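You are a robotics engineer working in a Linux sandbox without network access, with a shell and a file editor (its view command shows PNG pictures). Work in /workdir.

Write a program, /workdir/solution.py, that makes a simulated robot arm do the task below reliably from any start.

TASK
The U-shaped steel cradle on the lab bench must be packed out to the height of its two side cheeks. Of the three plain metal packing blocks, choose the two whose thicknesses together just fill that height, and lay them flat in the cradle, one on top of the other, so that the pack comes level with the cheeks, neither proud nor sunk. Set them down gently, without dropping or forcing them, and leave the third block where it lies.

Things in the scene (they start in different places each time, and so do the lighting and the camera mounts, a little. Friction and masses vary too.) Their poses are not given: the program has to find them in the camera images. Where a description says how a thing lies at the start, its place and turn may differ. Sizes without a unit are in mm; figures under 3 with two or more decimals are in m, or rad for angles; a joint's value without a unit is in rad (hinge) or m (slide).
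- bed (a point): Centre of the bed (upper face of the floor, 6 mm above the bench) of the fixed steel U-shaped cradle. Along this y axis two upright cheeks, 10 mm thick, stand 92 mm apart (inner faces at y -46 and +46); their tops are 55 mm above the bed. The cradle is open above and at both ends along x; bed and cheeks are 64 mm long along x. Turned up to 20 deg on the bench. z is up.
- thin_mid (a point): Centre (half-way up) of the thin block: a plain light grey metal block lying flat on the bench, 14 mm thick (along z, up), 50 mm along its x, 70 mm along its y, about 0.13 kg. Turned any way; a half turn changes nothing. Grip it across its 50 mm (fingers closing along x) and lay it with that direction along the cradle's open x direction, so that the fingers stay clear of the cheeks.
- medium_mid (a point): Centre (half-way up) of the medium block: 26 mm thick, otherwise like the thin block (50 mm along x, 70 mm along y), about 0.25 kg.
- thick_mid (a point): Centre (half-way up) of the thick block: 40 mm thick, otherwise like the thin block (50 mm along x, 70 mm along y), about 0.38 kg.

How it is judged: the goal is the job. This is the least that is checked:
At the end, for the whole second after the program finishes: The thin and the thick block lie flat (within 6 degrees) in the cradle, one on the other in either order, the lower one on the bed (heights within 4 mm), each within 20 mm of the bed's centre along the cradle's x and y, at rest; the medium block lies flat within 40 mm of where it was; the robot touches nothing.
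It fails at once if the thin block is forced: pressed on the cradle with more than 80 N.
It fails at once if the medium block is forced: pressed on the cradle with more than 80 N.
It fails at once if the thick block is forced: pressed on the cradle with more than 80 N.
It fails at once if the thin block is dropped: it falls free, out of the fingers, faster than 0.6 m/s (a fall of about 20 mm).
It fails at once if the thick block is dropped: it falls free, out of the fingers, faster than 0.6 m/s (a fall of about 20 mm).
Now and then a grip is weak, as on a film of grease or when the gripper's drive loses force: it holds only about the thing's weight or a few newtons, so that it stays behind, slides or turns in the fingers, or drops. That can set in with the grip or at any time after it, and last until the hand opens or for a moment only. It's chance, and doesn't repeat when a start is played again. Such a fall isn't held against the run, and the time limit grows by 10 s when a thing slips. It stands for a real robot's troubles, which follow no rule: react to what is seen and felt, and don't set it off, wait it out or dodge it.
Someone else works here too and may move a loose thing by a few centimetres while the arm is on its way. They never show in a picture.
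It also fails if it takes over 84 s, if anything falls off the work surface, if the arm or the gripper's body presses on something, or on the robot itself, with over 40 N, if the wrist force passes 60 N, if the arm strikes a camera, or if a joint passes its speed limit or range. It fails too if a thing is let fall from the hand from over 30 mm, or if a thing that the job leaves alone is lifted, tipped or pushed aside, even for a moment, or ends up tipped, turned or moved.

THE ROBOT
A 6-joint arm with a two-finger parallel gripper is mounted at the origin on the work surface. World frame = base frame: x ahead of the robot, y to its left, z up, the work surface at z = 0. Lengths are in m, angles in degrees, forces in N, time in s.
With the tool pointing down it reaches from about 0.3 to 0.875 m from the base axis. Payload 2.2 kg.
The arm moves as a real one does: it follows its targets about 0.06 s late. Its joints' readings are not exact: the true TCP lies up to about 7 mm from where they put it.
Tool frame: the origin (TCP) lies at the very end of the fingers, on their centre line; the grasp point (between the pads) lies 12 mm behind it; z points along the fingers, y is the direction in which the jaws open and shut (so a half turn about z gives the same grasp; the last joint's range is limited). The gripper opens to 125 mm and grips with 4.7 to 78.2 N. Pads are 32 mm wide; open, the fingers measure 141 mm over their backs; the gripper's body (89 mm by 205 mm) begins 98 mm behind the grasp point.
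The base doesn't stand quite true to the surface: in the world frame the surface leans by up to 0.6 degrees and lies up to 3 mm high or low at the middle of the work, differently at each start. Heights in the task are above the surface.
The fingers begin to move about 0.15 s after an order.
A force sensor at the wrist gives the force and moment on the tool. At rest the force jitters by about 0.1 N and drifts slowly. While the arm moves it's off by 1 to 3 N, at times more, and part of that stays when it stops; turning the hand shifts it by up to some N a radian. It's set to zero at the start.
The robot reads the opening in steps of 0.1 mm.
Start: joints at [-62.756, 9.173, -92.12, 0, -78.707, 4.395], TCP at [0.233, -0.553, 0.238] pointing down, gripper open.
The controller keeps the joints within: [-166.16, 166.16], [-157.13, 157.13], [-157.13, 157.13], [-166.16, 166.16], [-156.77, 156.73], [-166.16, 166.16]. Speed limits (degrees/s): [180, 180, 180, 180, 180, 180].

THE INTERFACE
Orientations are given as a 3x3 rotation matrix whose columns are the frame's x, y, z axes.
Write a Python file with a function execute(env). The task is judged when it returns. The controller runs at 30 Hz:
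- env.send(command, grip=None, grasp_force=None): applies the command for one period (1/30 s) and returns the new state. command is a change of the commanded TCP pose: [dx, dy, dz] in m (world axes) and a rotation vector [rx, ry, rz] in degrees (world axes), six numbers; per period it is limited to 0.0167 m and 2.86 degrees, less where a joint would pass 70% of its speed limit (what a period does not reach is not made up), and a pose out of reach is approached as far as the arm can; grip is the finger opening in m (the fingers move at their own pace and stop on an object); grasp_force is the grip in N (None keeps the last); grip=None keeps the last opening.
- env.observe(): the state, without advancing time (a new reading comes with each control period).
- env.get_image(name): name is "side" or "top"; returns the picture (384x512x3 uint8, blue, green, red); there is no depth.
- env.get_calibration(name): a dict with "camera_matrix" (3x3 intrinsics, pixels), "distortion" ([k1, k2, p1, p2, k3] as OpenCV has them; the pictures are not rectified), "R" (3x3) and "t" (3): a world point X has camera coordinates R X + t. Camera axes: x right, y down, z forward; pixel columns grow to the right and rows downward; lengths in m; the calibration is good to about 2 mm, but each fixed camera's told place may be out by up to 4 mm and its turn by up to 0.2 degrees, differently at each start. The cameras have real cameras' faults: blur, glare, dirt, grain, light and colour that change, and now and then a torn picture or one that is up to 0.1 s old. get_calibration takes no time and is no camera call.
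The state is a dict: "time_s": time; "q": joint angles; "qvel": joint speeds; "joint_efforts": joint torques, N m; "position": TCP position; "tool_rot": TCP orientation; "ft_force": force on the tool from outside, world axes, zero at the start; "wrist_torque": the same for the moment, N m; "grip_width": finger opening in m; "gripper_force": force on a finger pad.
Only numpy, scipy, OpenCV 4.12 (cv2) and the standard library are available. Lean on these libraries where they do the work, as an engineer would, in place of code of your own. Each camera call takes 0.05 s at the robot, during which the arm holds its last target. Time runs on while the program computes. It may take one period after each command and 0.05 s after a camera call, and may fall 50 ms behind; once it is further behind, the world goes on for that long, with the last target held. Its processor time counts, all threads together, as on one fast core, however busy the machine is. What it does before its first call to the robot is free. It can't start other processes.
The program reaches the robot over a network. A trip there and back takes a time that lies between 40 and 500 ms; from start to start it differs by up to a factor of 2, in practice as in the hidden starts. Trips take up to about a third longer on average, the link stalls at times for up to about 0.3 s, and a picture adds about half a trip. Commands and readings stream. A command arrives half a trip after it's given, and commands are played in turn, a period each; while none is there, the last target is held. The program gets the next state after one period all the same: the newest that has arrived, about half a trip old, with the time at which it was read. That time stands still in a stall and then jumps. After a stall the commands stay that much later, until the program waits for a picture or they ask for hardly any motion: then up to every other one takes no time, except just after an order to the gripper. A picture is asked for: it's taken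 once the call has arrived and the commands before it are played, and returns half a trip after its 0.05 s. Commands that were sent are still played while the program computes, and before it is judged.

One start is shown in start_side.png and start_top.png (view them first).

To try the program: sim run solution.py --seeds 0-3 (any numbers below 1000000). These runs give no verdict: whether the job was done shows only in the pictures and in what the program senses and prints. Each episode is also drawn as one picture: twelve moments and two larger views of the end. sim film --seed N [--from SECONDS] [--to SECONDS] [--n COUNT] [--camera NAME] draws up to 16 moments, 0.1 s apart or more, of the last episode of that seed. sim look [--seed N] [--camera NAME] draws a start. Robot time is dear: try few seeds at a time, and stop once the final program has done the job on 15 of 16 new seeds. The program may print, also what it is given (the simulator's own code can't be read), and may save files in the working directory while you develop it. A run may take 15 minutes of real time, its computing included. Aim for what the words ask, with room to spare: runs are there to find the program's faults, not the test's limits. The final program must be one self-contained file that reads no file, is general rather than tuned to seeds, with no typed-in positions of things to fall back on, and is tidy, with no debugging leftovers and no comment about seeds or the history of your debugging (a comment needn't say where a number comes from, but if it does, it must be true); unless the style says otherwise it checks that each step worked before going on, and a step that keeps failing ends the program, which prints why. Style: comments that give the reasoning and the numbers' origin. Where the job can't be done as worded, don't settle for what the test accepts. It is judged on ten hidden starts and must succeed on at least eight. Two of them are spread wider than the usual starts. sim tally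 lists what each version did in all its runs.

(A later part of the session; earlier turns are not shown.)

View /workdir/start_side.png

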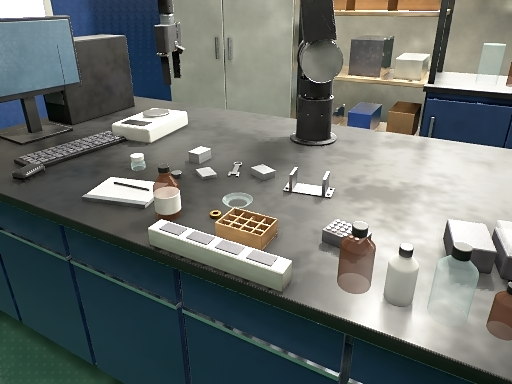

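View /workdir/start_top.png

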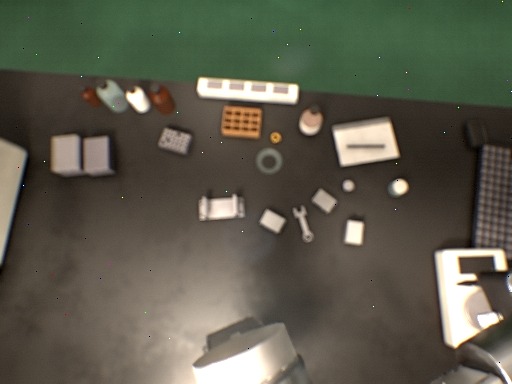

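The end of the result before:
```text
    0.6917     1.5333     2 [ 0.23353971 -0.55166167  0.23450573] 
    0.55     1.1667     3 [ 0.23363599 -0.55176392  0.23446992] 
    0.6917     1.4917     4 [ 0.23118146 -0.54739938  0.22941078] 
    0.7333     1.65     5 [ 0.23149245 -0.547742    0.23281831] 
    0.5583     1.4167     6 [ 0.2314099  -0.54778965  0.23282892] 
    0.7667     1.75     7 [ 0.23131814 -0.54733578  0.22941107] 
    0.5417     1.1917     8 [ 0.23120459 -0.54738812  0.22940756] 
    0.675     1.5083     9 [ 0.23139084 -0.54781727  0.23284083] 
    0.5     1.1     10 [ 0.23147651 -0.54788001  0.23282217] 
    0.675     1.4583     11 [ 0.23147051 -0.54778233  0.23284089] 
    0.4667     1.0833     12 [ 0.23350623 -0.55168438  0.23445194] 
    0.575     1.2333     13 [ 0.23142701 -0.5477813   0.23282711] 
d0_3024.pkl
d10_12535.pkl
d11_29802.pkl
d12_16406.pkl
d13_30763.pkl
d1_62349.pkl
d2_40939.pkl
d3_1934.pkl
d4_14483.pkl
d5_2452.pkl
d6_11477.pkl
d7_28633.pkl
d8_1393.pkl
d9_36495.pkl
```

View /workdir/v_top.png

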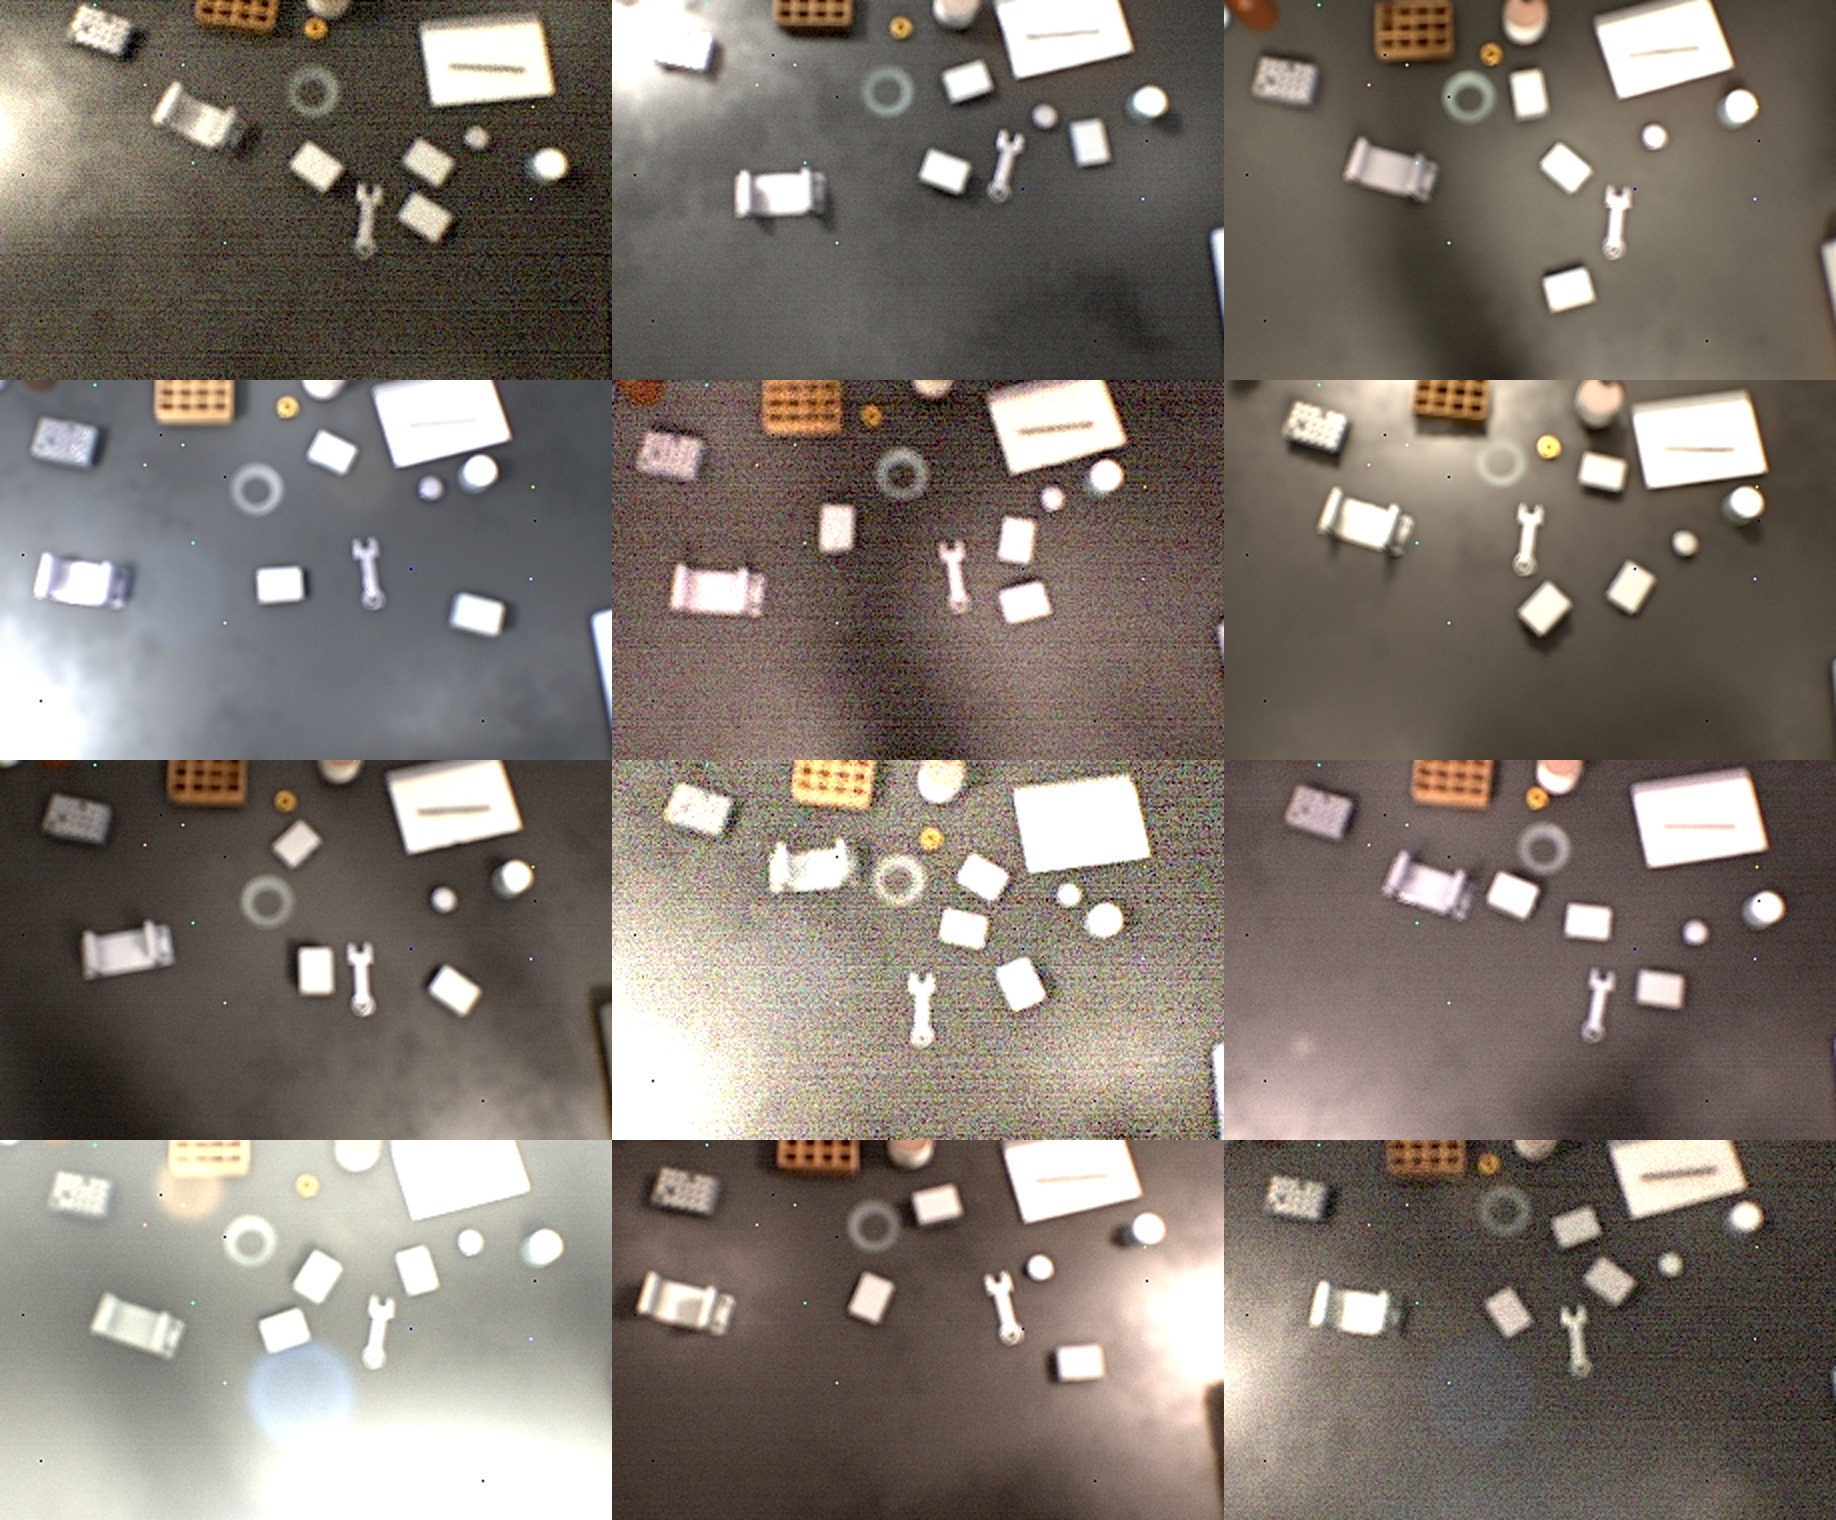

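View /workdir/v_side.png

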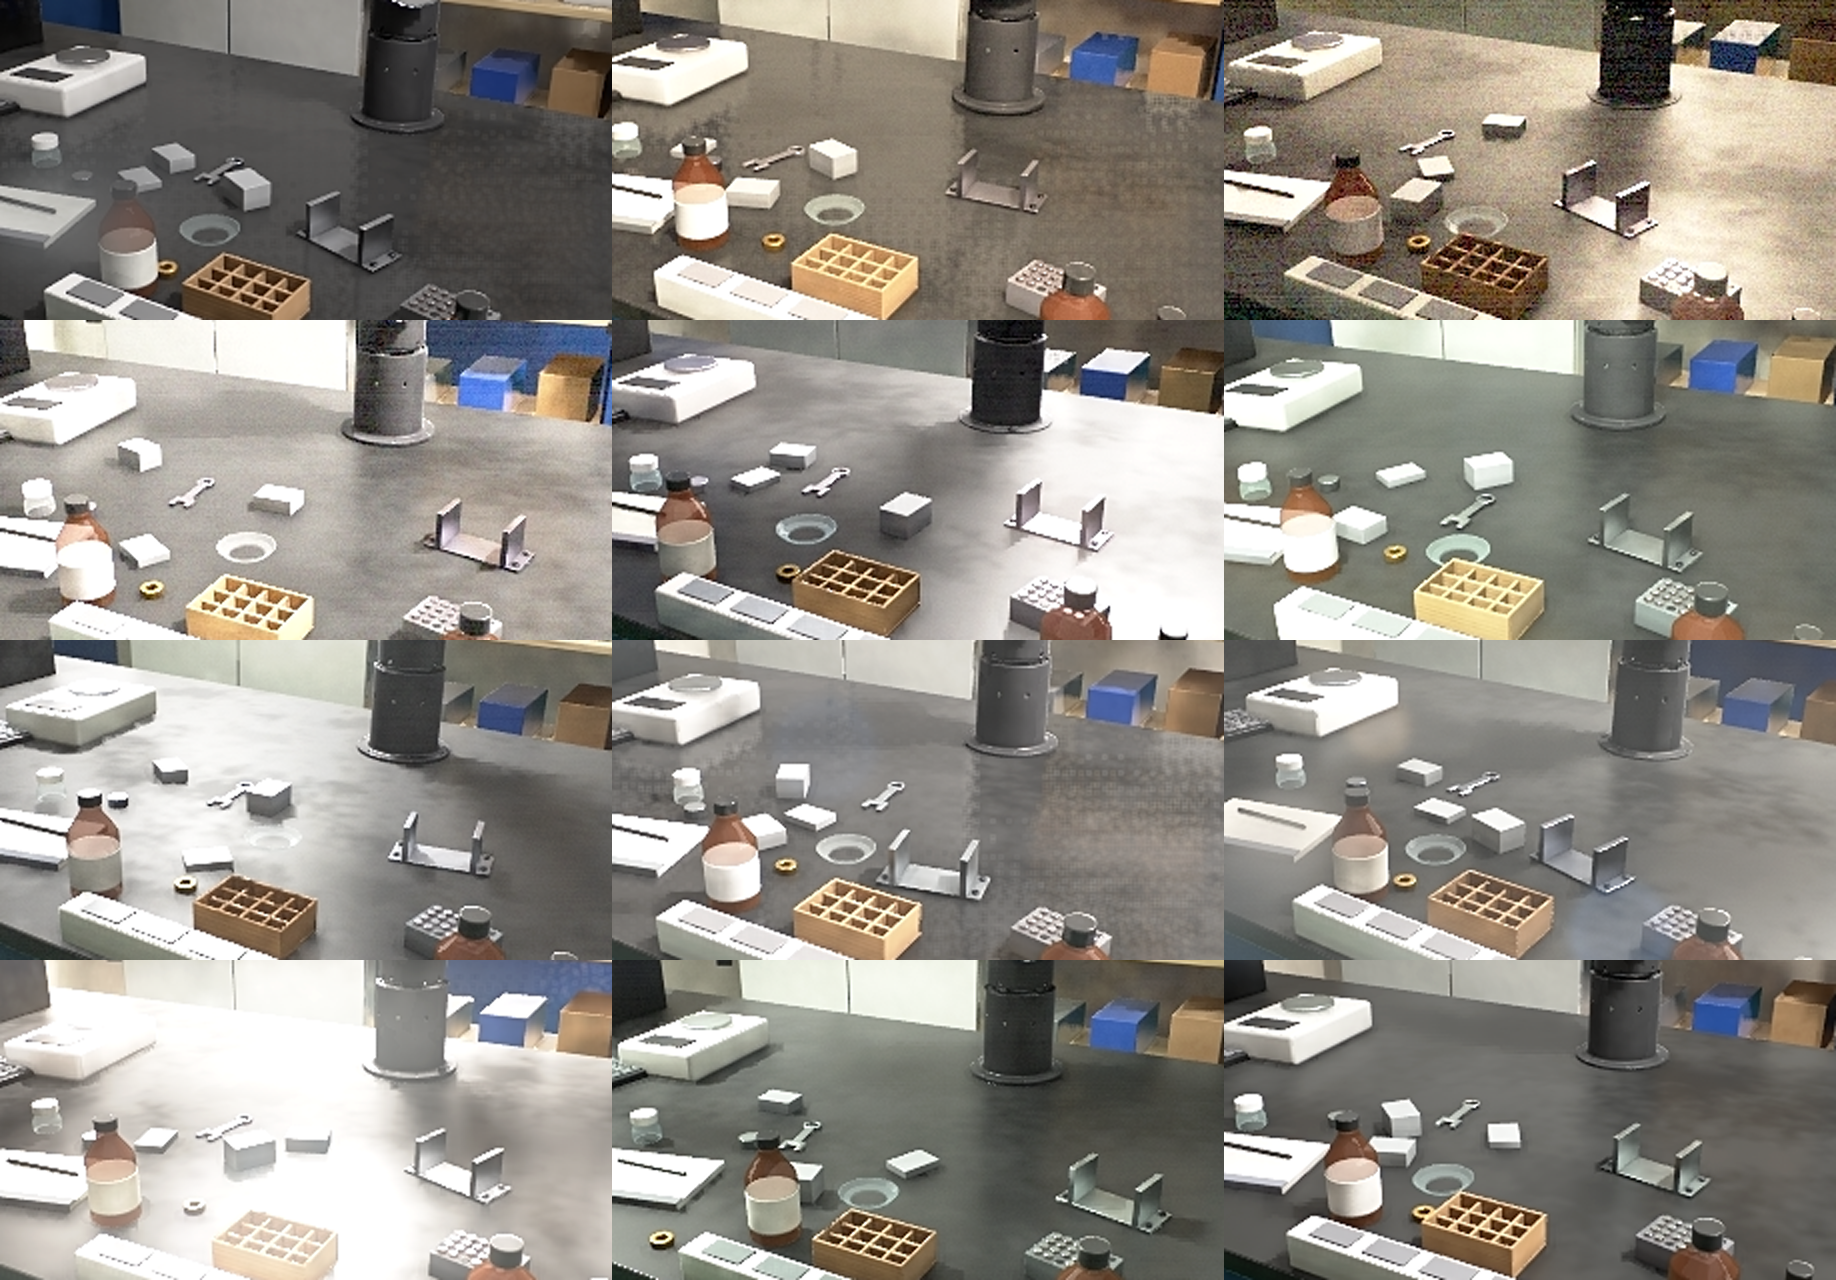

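```bash
cd /workdir; cat > v0.py <<'E'
import numpy as np, cv2, pickle, glob, re, time
def load():
    fs=sorted(glob.glob('data/d*.pkl'),key=lambda f:int(re.findall(r'd(\d+)_',f)[0]))
    return [pickle.load(open(f,'rb')) for f in fs]
def proj(c,P):
    P=np.asarray(P,float); X=P@c['R'].T+c['t']; x=X[...,0]/X[...,2]; y=X[...,1]/X[...,2]
    k1,k2,p1,p2,k3=c['distortion']; r=x*x+y*y; f=1+r*(k1+r*(k2+r*k3)); K=c['camera_matrix']
    return np.stack([K[0,0]*(x*f+2*p1*x*y+p2*(r+2*x*x))+K[0,2],K[1,1]*(y*f+p1*(r+2*y*y)+2*p2*x*y)+K[1,2]],-1)
RES=.0025
xs=np.arange(.25,.9,RES); ys=np.arange(-.5,.5,RES)
def plan(c,img,z):
    X,Y=np.meshgrid(xs,ys,indexing='ij'); uv=proj(c,np.stack([X,Y,X*0+z],-1)).astype('f4')
    return cv2.remap(img,uv,None,cv2.INTER_LINEAR,borderMode=cv2.BORDER_REPLICATE)
from scipy.special import ndtr
def match(g,sx,sy,angs,m=.014,n=6):
    R=int(np.hypot(sx/2+m,sy/2+m)/RES)+1; a=np.arange(-R,R+1)*RES; X,Y=np.meshgrid(a,a,indexing='ij')
    gp=cv2.copyMakeBorder(g,R,R,R,R,cv2.BORDER_REPLICATE); S=[]
    for t in angs:
        u=np.abs(X*np.cos(t)+Y*np.sin(t))-sx/2; v=np.abs(-X*np.sin(t)+Y*np.cos(t))-sy/2
        T=(ndtr(-u/.004)*ndtr(-v/.004)).astype('f4'); M=((u<m)&(v<m)).astype('f4')
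        S.append(cv2.matchTemplate(gp,T,cv2.TM_CCOEFF_NORMED,mask=M))
    S=np.nan_to_num(np.array(S),posinf=0,neginf=0); b=S.max(0); k=S.argmax(0); out=[]
    for _ in range(n):
        i,j=np.unravel_index(b.argmax(),b.shape); out.append((b[i,j],xs[i],ys[j],angs[k[i,j]])); cv2.circle(b,(int(j),int(i)),18,-1,-1)
    return out
if __name__=='__main__':
  np.set_printoptions(precision=3,suppress=True,linewidth=200)
  for k,d in enumerate(load()):
    c=d['cal']['top']; t0=time.time()
    g=np.mean([cv2.medianBlur(i,3).mean(2) for i in d['img']['top'][:2]],0).astype('f4')
    g=plan(c,g,.025)
    print(k,-c['R'].T@c['t'],-d['cal']['side']['R'].T@d['cal']['side']['t'])
    print(' B',*[np.array(o) for o in match(g,.052,.072,np.radians(np.arange(0,180,10)),n=5)])
    print(' C',*[np.array(o) for o in match(g,.064,.135,np.radians(np.arange(-30,31,6)),n=3)],round(time.time()-t0,2))
E
python3 v0.py
```

```text
0 [0.278 0.001 1.183] [1.494 0.573 0.552]
 B [ 0.993  0.59  -0.1    2.443] [0.973 0.498 0.01  2.793] [ 0.962  0.503 -0.4    1.571] [0.883 0.498 0.27  2.967] [ 0.86   0.598 -0.41   0.524]
 C [ 0.823  0.505  0.29  -0.314] [ 0.767  0.705  0.375 -0.209] [ 0.717  0.33  -0.26   0.524] 0.6
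1 [0.29  0.029 1.166] [1.515 0.574 0.533]
 B [ 0.983  0.455 -0.227  0.349] [ 0.963  0.528 -0.027  1.571] [ 0.903  0.585 -0.415  0.524] [ 0.89   0.68  -0.105  1.222] [0.798 0.593 0.245 0.349]
 C [0.835 0.588 0.265 0.314] [ 0.769  0.348 -0.375  0.105] [ 0.752  0.7    0.378 -0.209] 0.58
2 [ 0.274 -0.008  1.162] [1.494 0.58  0.554]
 B [ 0.989  0.553 -0.232  2.618] [ 0.986  0.52  -0.045  2.618] [ 0.983  0.46  -0.235  2.618] [0.87  0.563 0.143 1.222] [ 0.858  0.58  -0.435  0.524]
 C [ 0.788  0.573  0.173 -0.314] [ 0.765  0.71   0.378 -0.209] [ 0.721  0.783 -0.337  0.209] 0.59
3 [ 0.293 -0.007  1.192] [1.506 0.584 0.547]
 B [ 0.994  0.54  -0.357  1.745] [ 0.986  0.485 -0.107  2.793] [ 0.981  0.648 -0.147  0.349] [ 0.866  0.613 -0.465  0.349] [ 0.861  0.793 -0.125  2.967]
 C [0.856 0.445 0.185 0.   ] [ 0.665  0.5   -0.495  0.   ] [ 0.637  0.493 -0.085 -0.314] 0.59
4 [0.303 0.001 1.193] [1.49  0.587 0.536]
 B [ 0.974  0.528 -0.13   2.443] [ 0.967  0.663 -0.072  1.745] [ 0.962  0.32  -0.125  0.175] [ 0.887  0.625 -0.44   0.698] [ 0.813  0.798 -0.07   1.396]
 C [ 0.906  0.533  0.18  -0.314] [ 0.776  0.7    0.37  -0.209] [ 0.654  0.695 -0.287  0.209] 0.59
5 [ 0.283 -0.003  1.195] [1.502 0.569 0.562]
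 B [ 0.979  0.678 -0.117  2.618] [ 0.965  0.443 -0.02   0.   ] [ 0.963  0.388 -0.357  2.967] [ 0.874  0.64  -0.375  0.349] [ 0.839  0.825 -0.102  1.222]
 C [ 0.773  0.448  0.335 -0.105] [ 0.765  0.703  0.375 -0.209] [ 0.656  0.393 -0.335 -0.209] 0.59
6 [0.284 0.01  1.165] [1.5   0.597 0.527]
 B [ 0.982  0.535 -0.232  1.396] [0.973 0.563 0.073 1.571] [ 0.952  0.428 -0.24   0.175] [ 0.874  0.645 -0.392  0.524] [ 0.791  0.84  -0.105  0.873]
 C [ 0.883  0.458  0.28  -0.105] [ 0.759  0.703  0.373 -0.209] [ 0.72   0.783 -0.337  0.209] 0.6
7 [ 0.26  -0.001  1.172] [1.485 0.565 0.549]
 B [ 0.988  0.475 -0.212  1.047] [ 0.98   0.423 -0.072  0.873] [ 0.972  0.673 -0.15   2.967] [ 0.904  0.813 -0.135  2.967] [ 0.848  0.643 -0.4    0.349]
 C [ 0.791  0.54   0.263 -0.209] [ 0.685  0.708  0.378 -0.209] [0.666 0.813 0.263 0.105] 0.59
8 [0.283 0.024 1.197] [1.521 0.596 0.535]
 B [ 0.988  0.663 -0.037  0.873] [ 0.981  0.408 -0.31   2.443] [ 0.972  0.438 -0.072  1.571] [ 0.862  0.613 -0.425  0.698] [ 0.802  0.825 -0.117  1.396]
 C [0.901 0.463 0.25  0.209] [ 0.808  0.7    0.353 -0.209] [ 0.689  0.783 -0.342  0.209] 0.59
9 [0.3   0.006 1.181] [1.49  0.599 0.535]
 B [ 0.935  0.54  -0.12   2.967] [ 0.9    0.58  -0.36   0.698] [ 0.897  0.635 -0.145  2.618] [ 0.868  0.458 -0.225  2.094] [0.785 0.708 0.39  1.396]
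 C [0.856 0.615 0.155 0.209] [ 0.761  0.705  0.375 -0.209] [ 0.653  0.645 -0.13  -0.524] 0.58
10 [ 0.283 -0.002  1.187] [1.509 0.596 0.534]
 B [ 0.988  0.435 -0.257  0.   ] [ 0.981  0.54  -0.13   0.   ] [0.931 0.575 0.005 2.793] [ 0.892  0.59  -0.43   0.698] [0.809 0.573 0.143 2.967]
 C [ 0.845  0.578  0.16  -0.209] [ 0.753  0.7    0.375 -0.209] [ 0.686  0.68   0.14  -0.105] 0.57
11 [0.287 0.013 1.194] [1.508 0.565 0.547]
 B [ 0.93   0.59  -0.452  0.698] [ 0.915  0.553 -0.232  1.92 ] [ 0.871  0.448 -0.002  0.349] [ 0.854  0.54  -0.06   1.047] [ 0.79   0.773 -0.13   2.269]
 C [ 0.896  0.458  0.255 -0.314] [ 0.764  0.698  0.373 -0.209] [ 0.648  0.613 -0.12  -0.524] 0.58
12 [0.281 0.027 1.169] [1.509 0.598 0.564]
 B [0.993 0.515 0.038 1.222] [ 0.977  0.683 -0.075  0.175] [ 0.914  0.41  -0.317  0.   ] [ 0.807  0.793 -0.032  2.618] [0.776 0.7   0.353 2.967]
 C [ 0.806  0.495  0.333 -0.209] [ 0.79   0.7    0.355 -0.209] [ 0.682  0.505  0.378 -0.209] 0.57
13 [0.31  0.015 1.193] [1.521 0.576 0.545]
 B [ 0.992  0.495 -0.007  2.094] [ 0.99   0.645 -0.127  0.349] [ 0.986  0.548 -0.182  2.443] [ 0.851  0.813 -0.06   0.349] [ 0.831  0.655 -0.422  0.524]
 C [ 0.798  0.505  0.268 -0.209] [ 0.771  0.785 -0.335  0.209] [ 0.763  0.71   0.38  -0.209] 0.57
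```

```bash
cd /workdir; cat > ex1.py <<'E'
import numpy as np, cv2, pickle
from scipy.spatial.transform import Rotation as Rot
def down(yaw):
    y=np.array([np.cos(yaw),np.sin(yaw),0]); z=np.array([0,0,-1.]); return np.stack([np.cross(y,z),y,z],1)
def execute(env):
    log=[]; pics=[]; s=env.observe(); st={'p':s['position'].copy(),'R':s['tool_rot'].copy()}
    def step(d,r=(0,0,0),**k):
        s=env.send(list(d)+list(r),**k); st['p']=st['p']+d; st['R']=Rot.from_rotvec(r,degrees=True).as_matrix()@st['R']
        log.append(dict(s,cmd=st['p'].copy(),cR=st['R'].copy())); return s
    def move(p,yaw,T,**k):
        n=int(T*30); d=np.array(p)-st['p']; r=Rot.from_matrix(down(np.radians(yaw))@st['R'].T).as_rotvec(degrees=True)
        u=np.linspace(0,1,n+1); w=np.diff(u**3*(10-15*u+6*u*u))
        for x in w: step(d*x,r*x,**k)
    def wait(T,**k):
        for _ in range(int(T*30)): step(np.zeros(3),**k)
    def pic():
        a=env.get_image('side'); b=env.get_image('top'); pics.append((a,b,env.observe()))
    wait(1); pic()
    move([.42,-.1,.2],-180,2.5,grip=.08); move([.42,.1,.06],-180,1.5); wait(1); pic()
    move([.42,.1,.025],-180,.7); wait(1)
    f0=log[-1]['ft_force'][2]
    for i in range(150):
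        s=step(np.array([0,0,-.01/30]))
        if s['ft_force'][2]-f0>3: break
    wait(1.2); pic()
    move([.42,.1,.06],-180,.7); move([.42,.1,.06],-90,1.5); wait(.7); pic()
    wait(1.5,grip=0.0,grasp_force=20); pic()
    move([.42,.1,.13],-180,1.5,grip=.08); move([.505,.27,.12],-198,1.5);wait(1); pic()
    move([.505,.27,.16],-198,.6); move([.5,-.39,.16],-180,3); move([.5,-.39,.07],-180,1); wait(1); pic()
    pickle.dump((log,pics,{n:env.get_calibration(n) for n in('side','top')}),open('ex1.pkl','wb'))
E
sim run ex1.py --seeds 0; cat > an1.py <<'E'
import pickle,numpy as np,cv2
from v0 import proj
np.set_printoptions(precision=2,suppress=True,linewidth=200)
log,pics,cal=pickle.load(open('ex1.pkl','rb'))
for i,s in enumerate(log):
    if i%10==0 or (215<i<340 and i%3==0): print(i,round(s['time_s'],2),s['cmd']*1e3,(s['position']-s['cmd'])*1e3,s['ft_force'],s['wrist_torque']*100,round(s['grip_width']*1e3,1),s['tool_rot'][:2,2]*57.3)
ims=[]
for a,b,s in pics[1:]:
    u,v=proj(cal['side'],s['position']); x,y=int(u)-50,max(int(v)-90,0)
    c=cv2.resize(a[y:y+115,x:x+100],None,fx=6,fy=6,interpolation=cv2.INTER_CUBIC); cv2.circle(c,(int((u-x+.5)*6),int((v-y+.5)*6)),3,(0,0,255),-1); ims.append(c)
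cv2.imwrite('v.png',np.vstack([np.hstack(ims[:3]),np.hstack(ims[3:6])]))
cv2.imwrite('v2.png',np.vstack([np.hstack([p[1] for p in pics[1:4]]),np.hstack([p[1] for p in pics[4:7]])]))
E
python3 an1.py
```

View /workdir/v.png

View /workdir/v2.png

```text
seed 0: ran (31.25 s)
  peaks (forces smoothed over 0.04 s; joint_speed as a share of its limit): {'wrist_N': 30.41, 'joint_speed': 0.48}
seed 0 drawn, picture: /workdir/pics/film_15_0.png
1 run
0 0.0 [ 233.83 -552.24  238.28] [0. 0. 0.] [0. 0. 0.] [-0.01 -0.11  0.07] 125.0 [0.11 0.09]
10 0.27 [ 233.83 -552.24  238.28] [-0.04 -0.06  0.05] [-0.17 -0.14 -0.18] [-0.09  0.    0.97] 125.0 [0.11 0.09]
20 0.61 [ 233.83 -552.24  238.28] [-0.02 -0.06  0.06] [-0.13 -0.05 -0.01] [-0.47  1.25 -1.51] 125.0 [0.11 0.09]
30 1.57 [ 233.83 -552.23  238.28] [-0.02 -0.07  0.06] [-0.06 -0.04 -0.1 ] [-1.78  1.89 -0.73] 125.0 [0.11 0.09]
40 1.89 [ 238.49 -540.93  237.32] [ -4.7  -11.33   1.24] [ 0.02  0.   -0.44] [ 0.2   2.17 -0.68] 123.0 [0.12 0.07]
50 2.24 [ 259.46 -489.99  233.01] [-17.6  -41.21   3.91] [-0.32 -1.12 -0.01] [-8.05  2.92  0.3 ] 80.2 [ 0.02 -0.01]
60 2.58 [ 297.26 -398.15  225.24] [-28.64 -68.4    6.84] [-0.77 -0.81  0.18] [-5.57  3.6  -0.23] 80.0 [ 0.04 -0.07]
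70 2.91 [ 343.11 -286.78  215.81] [-32.91 -78.94   8.5 ] [ 0.3  -0.75 -0.36] [-3.57  1.14 -0.59] 80.0 [ 0.09 -0.12]
80 3.24 [ 384.53 -186.16  207.29] [-28.38 -67.99   8.07] [ 1.82  2.66 -0.22] [ 31.66 -13.58   1.52] 80.0 [ 0.18 -0.06]
90 3.58 [ 411.03 -121.79  201.84] [-17.69 -42.01   5.88] [ 0.78  0.1  -0.41] [ 3.99 -3.69  0.  ] 80.0 [ 0.14 -0.1 ]
100 3.89 [ 419.74 -100.63  200.05] [ -6.96 -12.28   2.38] [ 0.53  0.53 -0.65] [ 5.67 -0.45 -1.29] 80.0 [ 0.03 -0.07]
110 4.24 [420.   -96.16 197.31] [-1.16 -4.64  3.12] [ 0.24 -0.13 -0.01] [-0.9  -0.39  1.21] 80.0 [-0.11 -0.06]
120 4.56 [420.   -51.23 165.86] [  0.88 -41.26  29.4 ] [ 0.75 -0.45  0.2 ] [-9.2  -1.42  0.81] 80.0 [ 0.06 -0.1 ]
130 4.91 [420.    28.7  109.91] [ -0.13 -60.05  42.4 ] [ 0.9  -0.83  0.49] [-3.53  0.99 -0.93] 80.0 [-0.03 -0.07]
140 5.24 [420.    88.42  68.11] [ -0.82 -38.65  27.52] [ 0.56 -0.54 -0.15] [ 4.64 -0.5  -1.18] 80.0 [-0.12 -0.03]
150 5.58 [420. 100.  60.] [-1.4  -4.13  2.65] [ 0.06  0.65 -0.3 ] [ 6.26 -0.37  0.75] 80.0 [-0.21 -0.06]
160 5.91 [420. 100.  60.] [-1.09 -0.77  0.06] [ 0.24 -0.21 -0.11] [-3.59  0.66 -1.18] 80.0 [-0.17 -0.06]
170 6.24 [420. 100.  60.] [-1.06 -0.74  0.08] [ 0.14 -0.05 -0.16] [-2.57  1.6  -0.22] 80.0 [-0.16 -0.06]
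180 7.16 [420.   100.    59.96] [-0.91 -0.6   0.12] [ 0.26 -0.01  0.01] [-2.41  1.21 -0.71] 80.0 [-0.14 -0.04]
190 7.48 [420.   100.    40.94] [ 0.69 -0.02 18.43] [0.25 0.07 0.64] [-1.64  1.18  1.14] 80.0 [0.05 0.03]
200 7.82 [420. 100.  25.] [-1.49 -0.85  8.13] [-0.05  0.17 -0.32] [-1.68  4.41  0.44] 80.0 [-0.24 -0.07]
210 8.16 [420. 100.  25.] [-1.   -0.81 -0.23] [ 0.09 -0.21  0.02] [-1.63  1.11 -0.67] 80.0 [-0.18 -0.05]
216 8.36 [420. 100.  25.] [-0.88 -0.74  0.04] [-0.04 -0.42 -0.05] [-2.15  3.46  0.1 ] 80.0 [-0.15 -0.04]
219 8.44 [420. 100.  25.] [-0.65 -0.67  0.19] [ 0.14 -0.11  0.17] [-1.5  -1.58  0.23] 80.0 [-0.13 -0.03]
220 8.47 [420. 100.  25.] [-0.6  -0.65  0.24] [ 0.34 -0.12  0.22] [-0.03 -1.53  0.72] 80.0 [-0.12 -0.03]
222 8.56 [420. 100.  25.] [-0.77 -0.7   0.16] [ 0.16 -0.1   0.03] [-1.15 -0.66 -2.1 ] 80.0 [-0.13 -0.04]
225 8.65 [420. 100.  25.] [-0.61 -0.66  0.26] [ 0.33 -0.22 -0.01] [-1.6   0.96 -0.25] 80.0 [-0.12 -0.03]
228 8.75 [420. 100.  25.] [-0.71 -0.69  0.21] [ 0.16 -0.14 -0.03] [-1.9   2.55  0.33] 80.0 [-0.13 -0.03]
230 8.82 [420. 100.  25.] [-0.64 -0.66  0.25] [ 0.17 -0.06 -0.07] [-2.04 -0.43 -0.58] 80.0 [-0.12 -0.03]
231 8.85 [420.   100.    24.67] [-0.64 -0.67  0.58] [ 0.25 -0.09 -0.07] [-1.11 -0.07  0.62] 80.0 [-0.12 -0.03]
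234 8.96 [420.   100.    23.67] [-0.68 -0.68  1.56] [ 0.27 -0.18  0.03] [-2.09  1.58 -0.47] 80.0 [-0.12 -0.03]
237 9.05 [420.   100.    22.67] [-0.67 -0.67  2.57] [ 0.17 -0.24 -0.01] [-1.7   0.1   0.48] 80.0 [-0.12 -0.03]
240 9.16 [420.   100.    21.67] [-0.29 -0.53  3.42] [ 0.29 -0.05  0.29] [-2.01  0.92  0.53] 80.0 [-0.07 -0.02]
243 9.26 [420.   100.    20.67] [-0.1  -0.48  3.36] [ 0.3  -0.13  0.23] [-2.51  1.59  0.09] 80.0 [-0.05 -0.01]
246 9.33 [420.   100.    19.67] [-0.64 -0.67  3.18] [ 0.27 -0.16 -0.09] [-2.62  1.63 -0.35] 80.0 [-0.11 -0.03]
249 9.45 [420.   100.    18.67] [-0.73 -0.71  2.78] [ 0.26 -0.09  0.16] [-1.52 -1.56  0.72] 80.0 [-0.13 -0.04]
250 9.45 [420.   100.    18.33] [-0.73 -0.71  3.11] [ 0.26 -0.09  0.16] [-1.52 -1.56  0.72] 80.0 [-0.13 -0.04]
252 9.55 [420.   100.    17.67] [-0.75 -0.71  2.7 ] [ 0.33 -0.13 -0.02] [-1.71  0.77 -0.31] 80.0 [-0.13 -0.04]
255 9.66 [420.   100.    16.67] [-0.93 -0.78  2.7 ] [ 0.15 -0.43  0.12] [-3.16  2.71  0.08] 80.0 [-0.16 -0.05]
258 9.76 [420.   100.    15.67] [-0.62 -0.68  2.97] [ 0.44 -0.25  0.26] [-1.06 -2.26 -0.65] 80.0 [-0.12 -0.03]
260 9.82 [420. 100.  15.] [-0.71 -0.69  3.01] [ 0.31 -0.13  0.04] [-1.78  1.92  0.27] 80.0 [-0.13 -0.04]
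261 9.85 [420.   100.    14.67] [-0.77 -0.71  2.97] [ 0.26 -0.13  0.3 ] [-0.15  1.23 -0.56] 80.0 [-0.14 -0.04]
264 9.96 [420.   100.    13.67] [-0.81 -0.73  2.84] [ 0.11 -0.19  0.09] [-1.19  0.03  0.13] 80.0 [-0.14 -0.04]
267 10.06 [420.   100.    12.67] [-0.79 -0.73  2.85] [0.31 0.13 0.15] [-2.15 -0.26  1.39] 80.0 [-0.14 -0.04]
270 10.14 [420.   100.    11.67] [-0.79 -0.73  3.01] [0.25 0.08 0.06] [-2.89 -0.32  1.48] 80.0 [-0.14 -0.04]
273 10.26 [420.   100.    10.67] [-0.78 -0.73  2.85] [ 0.01 -0.06  0.04] [-3.27  0.15 -0.01] 80.0 [-0.14 -0.04]
276 10.36 [420.   100.     9.67] [-0.78 -0.73  2.85] [ 0.26 -0.32  0.16] [ 0.    0.81 -0.55] 80.0 [-0.14 -0.04]
279 10.45 [420.   100.     8.67] [-0.78 -0.73  2.93] [0.19 0.05 0.02] [-1.8   1.15  1.2 ] 80.0 [-0.14 -0.04]
280 10.47 [420.   100.     8.33] [-0.78 -0.73  3.02] [ 0.36 -0.12  0.14] [-1.47 -0.74  1.43] 80.0 [-0.14 -0.04]
282 10.55 [420.   100.     7.67] [-0.78 -0.73  2.94] [ 0.32 -0.07  0.2 ] [-1.17  0.09  0.55] 80.0 [-0.14 -0.04]
285 10.66 [420.   100.     6.67] [-0.78 -0.73  2.85] [ 0.47 -0.32  0.25] [-2.82  0.11  1.23] 80.0 [-0.14 -0.04]
288 10.74 [420.   100.     5.67] [-0.78 -0.73  3.02] [ 0.33 -0.27  0.26] [-2.82  0.3  -0.08] 80.0 [-0.14 -0.04]
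290 10.82 [420. 100.   5.] [-0.78 -0.73  2.85] [ 0.18 -0.34  0.13] [-2.72  0.65  0.03] 80.0 [-0.14 -0.04]
291 10.85 [420.   100.     4.67] [-0.78 -0.73  2.94] [ 0.12 -0.2   0.07] [-1.33  0.23 -0.03] 80.0 [-0.14 -0.04]
294 10.95 [420.   100.     3.67] [-0.78 -0.73  2.93] [ 0.34 -0.15  0.13] [-2.18 -0.33  1.17] 80.0 [-0.14 -0.04]
297 11.06 [420.   100.     2.67] [-0.78 -0.73  2.85] [ 0.37 -0.13  0.14] [-1.06  0.64  0.22] 80.0 [-0.14 -0.04]
300 11.14 [420.   100.     1.67] [-0.78 -0.73  3.02] [-0.07 -0.19  0.16] [-2.2   1.03 -1.08] 80.0 [-0.14 -0.04]
303 11.26 [420.   100.     0.67] [-0.78 -0.73  2.85] [ 0.05 -0.32  0.08] [-2.16  0.96 -0.01] 80.0 [-0.14 -0.04]
306 11.36 [420.   100.    -0.33] [-0.77 -0.74  2.85] [ 0.03 -0.17  0.07] [-1.87  1.36  1.49] 80.0 [-0.14 -0.04]
309 11.46 [420.   100.    -1.33] [-0.78 -0.74  2.85] [ 0.35 -0.21 -0.01] [1.11 0.34 0.86] 80.0 [-0.14 -0.04]
310 11.49 [420.   100.    -1.67] [-0.78 -0.74  2.85] [ 0.12 -0.03 -0.17] [ 0.06  0.75 -1.22] 80.0 [-0.14 -0.04]
312 11.56 [420.   100.    -2.33] [-0.78 -0.74  2.85] [ 0.1  -0.13  0.24] [-1.6   1.53 -0.43] 80.0 [-0.14 -0.04]
315 11.66 [420.   100.    -3.33] [-0.71 -0.72  3.47] [-1.01 -0.15  8.23] [ 5.05 62.6  -0.12] 80.0 [-0.17 -0.06]
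318 11.76 [420.   100.    -3.33] [-0.69 -0.72  3.37] [-2.21  0.06 16.73] [ 15.22 138.38   0.96] 80.0 [-0.21 -0.08]
320 11.82 [420.   100.    -3.33] [-0.68 -0.72  3.32] [-3.11  0.21 22.16] [ 19.85 186.96   1.45] 80.1 [-0.24 -0.09]
321 11.86 [420.   100.    -3.33] [-0.68 -0.72  3.29] [-3.54  0.32 25.1 ] [ 21.95 211.42   0.15] 80.1 [-0.26 -0.1 ]
324 11.95 [420.   100.    -3.33] [-0.67 -0.72  3.23] [-4.07  0.44 30.27] [ 26.98 250.54  -0.85] 80.1 [-0.29 -0.11]
327 12.05 [420.   100.    -3.33] [-0.67 -0.72  3.24] [-4.17  0.47 30.25] [ 28.79 248.87  -1.85] 80.1 [-0.29 -0.11]
330 12.15 [420.   100.    -3.33] [-0.67 -0.72  3.24] [-4.06  0.44 30.22] [ 28.41 250.57  -1.52] 80.1 [-0.29 -0.11]
333 12.26 [420.   100.    -3.33] [-0.67 -0.72  3.24] [-4.01  0.46 30.18] [ 29.15 249.97  -0.92] 80.1 [-0.29 -0.11]
336 12.35 [420.   100.    -3.33] [-0.67 -0.72  3.24] [-4.02  0.41 30.16] [ 27.33 249.71  -0.37] 80.1 [-0.29 -0.11]
339 12.46 [420.   100.    -3.33] [-0.67 -0.72  3.24] [-4.14  0.47 30.1 ] [ 28.95 250.53  -0.64] 80.1 [-0.29 -0.11]
340 12.49 [420.   100.    -3.33] [-0.67 -0.72  3.24] [-4.06  0.46 30.28] [ 28.36 249.62  -0.53] 80.1 [-0.29 -0.11]
350 12.82 [420.   100.    -3.33] [-0.67 -0.72  3.24] [-4.04  0.47 30.2 ] [ 28.29 251.15   0.15] 80.1 [-0.29 -0.11]
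360 13.73 [420.   100.    19.97] [ -0.67  -0.72 -20.05] [-4.02  0.49 29.19] [ 25.04 246.59  -0.32] 80.1 [-0.28 -0.11]
370 14.08 [420.   100.    59.53] [ -1.94  -0.98 -22.75] [0.15 0.21 1.35] [-2.08  1.09  0.81] 80.0 [-0.2  -0.04]
380 14.4 [420. 100.  60.] [-1.39 -0.76 -0.34] [ 0.37 -0.5  -0.53] [-3.37  1.52 -0.74] 80.0 [-0.16 -0.02]
390 14.73 [420. 100.  60.] [-1.52 -0.8  -0.43] [-0.02 -0.29  0.01] [-1.63  0.7  -0.48] 80.0 [-0.2  -0.03]
400 15.08 [420. 100.  60.] [-1.41 -0.84 -0.37] [-0.65  0.59  0.01] [ 0.02 -0.47 -0.16] 80.0 [-0.18 -0.08]
410 15.42 [420. 100.  60.] [-1.33 -0.79 -0.3 ] [-0.83 -0.42  0.59] [-1.34  2.54 -0.48] 80.0 [-0.16 -0.12]
420 15.74 [420. 100.  60.] [-1.19 -0.74 -0.08] [-0.48 -0.2   0.15] [-0.26  3.15  1.11] 80.0 [-0.13 -0.13]
430 16.06 [420. 100.  60.] [-0.83 -0.66  0.27] [-0.88 -0.25 -0.07] [0.58 5.34 1.4 ] 80.0 [-0.02 -0.14]
440 17.04 [420. 100.  60.] [-0.82 -0.67  0.21] [-1.08 -0.24  0.06] [-0.97  3.5   1.58] 80.0 [ 0.02 -0.14]
450 17.38 [420. 100.  60.] [-0.82 -0.67  0.21] [-0.94 -0.19  0.  ] [-0.65  2.94  0.98] 65.0 [ 0.02 -0.14]
460 17.71 [420. 100.  60.] [-0.81 -0.67  0.21] [-1.05 -0.22 -0.08] [-1.26  4.23 -0.55] 0.7 [ 0.02 -0.14]
470 18.04 [420. 100.  60.] [-0.82 -0.67  0.21] [-0.99 -0.11 -0.06] [-0.92  3.95  0.68] 0.4 [ 0.02 -0.14]
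480 18.38 [420. 100.  60.] [-0.82 -0.67  0.21] [-0.89  0.02 -0.04] [-1.14  2.7   1.65] 0.4 [ 0.02 -0.14]
490 19.3 [420.   100.    62.06] [-0.82 -0.67 -1.85] [-1.05 -0.15 -0.03] [0.32 5.07 0.13] 0.4 [ 0.02 -0.14]
500 19.62 [420.   100.    79.59] [ -2.35  -1.21 -15.73] [-1.17  0.23 -0.69] [-1.59  7.38  0.98] 57.5 [-0.1  -0.18]
510 19.95 [420.   100.   107.78] [ -1.98  -1.1  -22.01] [-0.65 -0.75 -0.04] [-0.    3.91 -0.75] 80.0 [-0.1  -0.19]
520 20.29 [420.   100.   127.04] [ -1.51  -0.95 -12.65] [0.01 0.11 0.46] [-3.   -0.06 -0.17] 80.0 [-0.08 -0.18]
530 20.63 [420.07 100.14 129.99] [-1.6  -0.71 -1.57] [ 0.33 -0.33 -0.09] [-1.2   0.17 -1.37] 80.0 [-0.09 -0.13]
540 20.97 [430.36 120.72 128.78] [-10.05 -20.08   1.58] [ 0.6  -1.02 -0.09] [-6.42 -0.53 -0.59] 80.0 [-0.08 -0.06]
550 21.3 [460.73 181.46 125.21] [-24.18 -47.47   2.84] [-0.28 -0.03 -0.23] [-8.28  3.93 -0.53] 80.0 [-0.24 -0.09]
560 21.63 [492.36 244.72 121.49] [-22.39 -43.43   1.73] [0.61 0.29 0.06] [-1.7  -0.68 -0.89] 80.0 [-0.31 -0.1 ]
570 21.97 [504.77 269.55 120.03] [ -7.24 -13.8   -0.99] [0.29 0.78 0.21] [ 5.24 -3.16  0.9 ] 80.0 [-0.23 -0.04]
580 22.15 [505. 270. 120.] [-1.69 -2.34 -1.17] [ 0.68  0.32 -0.4 ] [ 2.61 -3.44 -0.89] 80.0 [-0.23 -0.04]
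590 22.62 [505. 270. 120.] [-0.87 -0.95 -0.01] [ 0.41 -0.38 -0.02] [-2.06 -0.39 -0.05] 80.0 [-0.17 -0.01]
600 22.97 [505. 270. 120.] [-0.86 -0.87  0.1 ] [ 0.33 -0.37 -0.12] [-2.88 -0.69  0.39] 80.0 [-0.16 -0.  ]
610 23.9 [505.   270.   131.94] [ -0.73  -0.54 -11.61] [ 0.47 -0.23  0.05] [-3.11  1.37  1.66] 80.0 [-0.13  0.01]
620 24.06 [505.   270.   159.94] [ -1.54  -1.04 -37.89] [ 0.36 -0.06 -1.71] [-2.01  0.42 -0.35] 80.0 [-0.25 -0.05]
630 24.55 [504.96 264.35 160.  ] [-2.38  4.06 -6.43] [-0.07 -0.72  0.01] [-5.45  7.29 -0.38] 80.0 [-0.36 -0.12]
640 24.9 [504.67 225.91 160.  ] [-0.47 41.33  0.86] [0.36 0.62 0.11] [ 3.58  0.72 -0.2 ] 80.0 [-0.11  0.04]
650 25.23 [504.03 142.16 160.  ] [-0.52 90.29  0.39] [ 1.13 -0.43  0.47] [ 3.65 -1.35  0.58] 80.0 [-0.18  0.01]
660 25.57 [503.12  21.53 160.  ] [ -0.2  132.76   0.85] [ 0.95  0.25 -0.51] [ 4.32 -1.8   0.21] 80.0 [-0.14  0.04]
670 25.91 [ 502.09 -114.71  160.  ] [ -0.03 148.98   1.29] [0.61 0.4  0.48] [ 0.86  0.29 -0.26] 80.0 [-0.08  0.08]
680 26.24 [ 501.13 -240.44  160.  ] [ -1.73 138.65   0.59] [-0.3  -0.28  0.89] [-2.18 -0.07  0.54] 80.0 [-0.15  0.05]
690 26.57 [ 500.43 -332.76  160.  ] [ -1.24 102.51   0.08] [ 0.65 -0.89 -0.05] [-7.94 -3.14 -0.06] 80.0 [-0.05 -0.01]
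700 26.9 [ 500.08 -380.05  160.  ] [-2.01 55.12 -0.68] [-0.16 -0.35 -0.42] [-7.13 -0.34  0.86] 80.0 [-0.12  0.01]
710 27.23 [ 500.   -389.99  160.  ] [-1.92 12.29 -0.71] [ 0.57 -1.12 -0.07] [-12.85  -0.49  -1.13] 80.0 [-0.15 -0.01]
720 27.57 [ 500.   -390.    145.32] [-0.81 -0.07 14.74] [ 0.15 -0.12  0.1 ] [-2.7   1.62 -0.27] 80.0 [-0.14 -0.02]
730 27.91 [ 500.   -390.     93.54] [ 0.65 -1.16 52.77] [ 0.99 -0.79  0.92] [-0.15  0.97  1.38] 80.0 [ 0.   -0.14]
740 28.24 [ 500.   -390.     70.03] [-1.63 -0.09 20.84] [-0.22 -0.16 -1.04] [-0.26  1.17 -0.98] 80.0 [-0.26  0.05]
750 28.42 [ 500. -390.   70.] [-1.62 -0.12  2.87] [-0.3  -0.09 -0.43] [-0.67  0.78 -0.62] 80.0 [-0.25  0.05]
760 28.91 [ 500. -390.   70.] [-0.81 -0.83  0.09] [ 0.06  0.11 -0.13] [-0.77  1.67 -0.29] 80.0 [-0.15 -0.05]
770 29.24 [ 500. -390.   70.] [-0.75 -0.86  0.19] [ 0.29 -0.14  0.04] [-0.29  0.58 -1.04] 80.0 [-0.14 -0.06]
```

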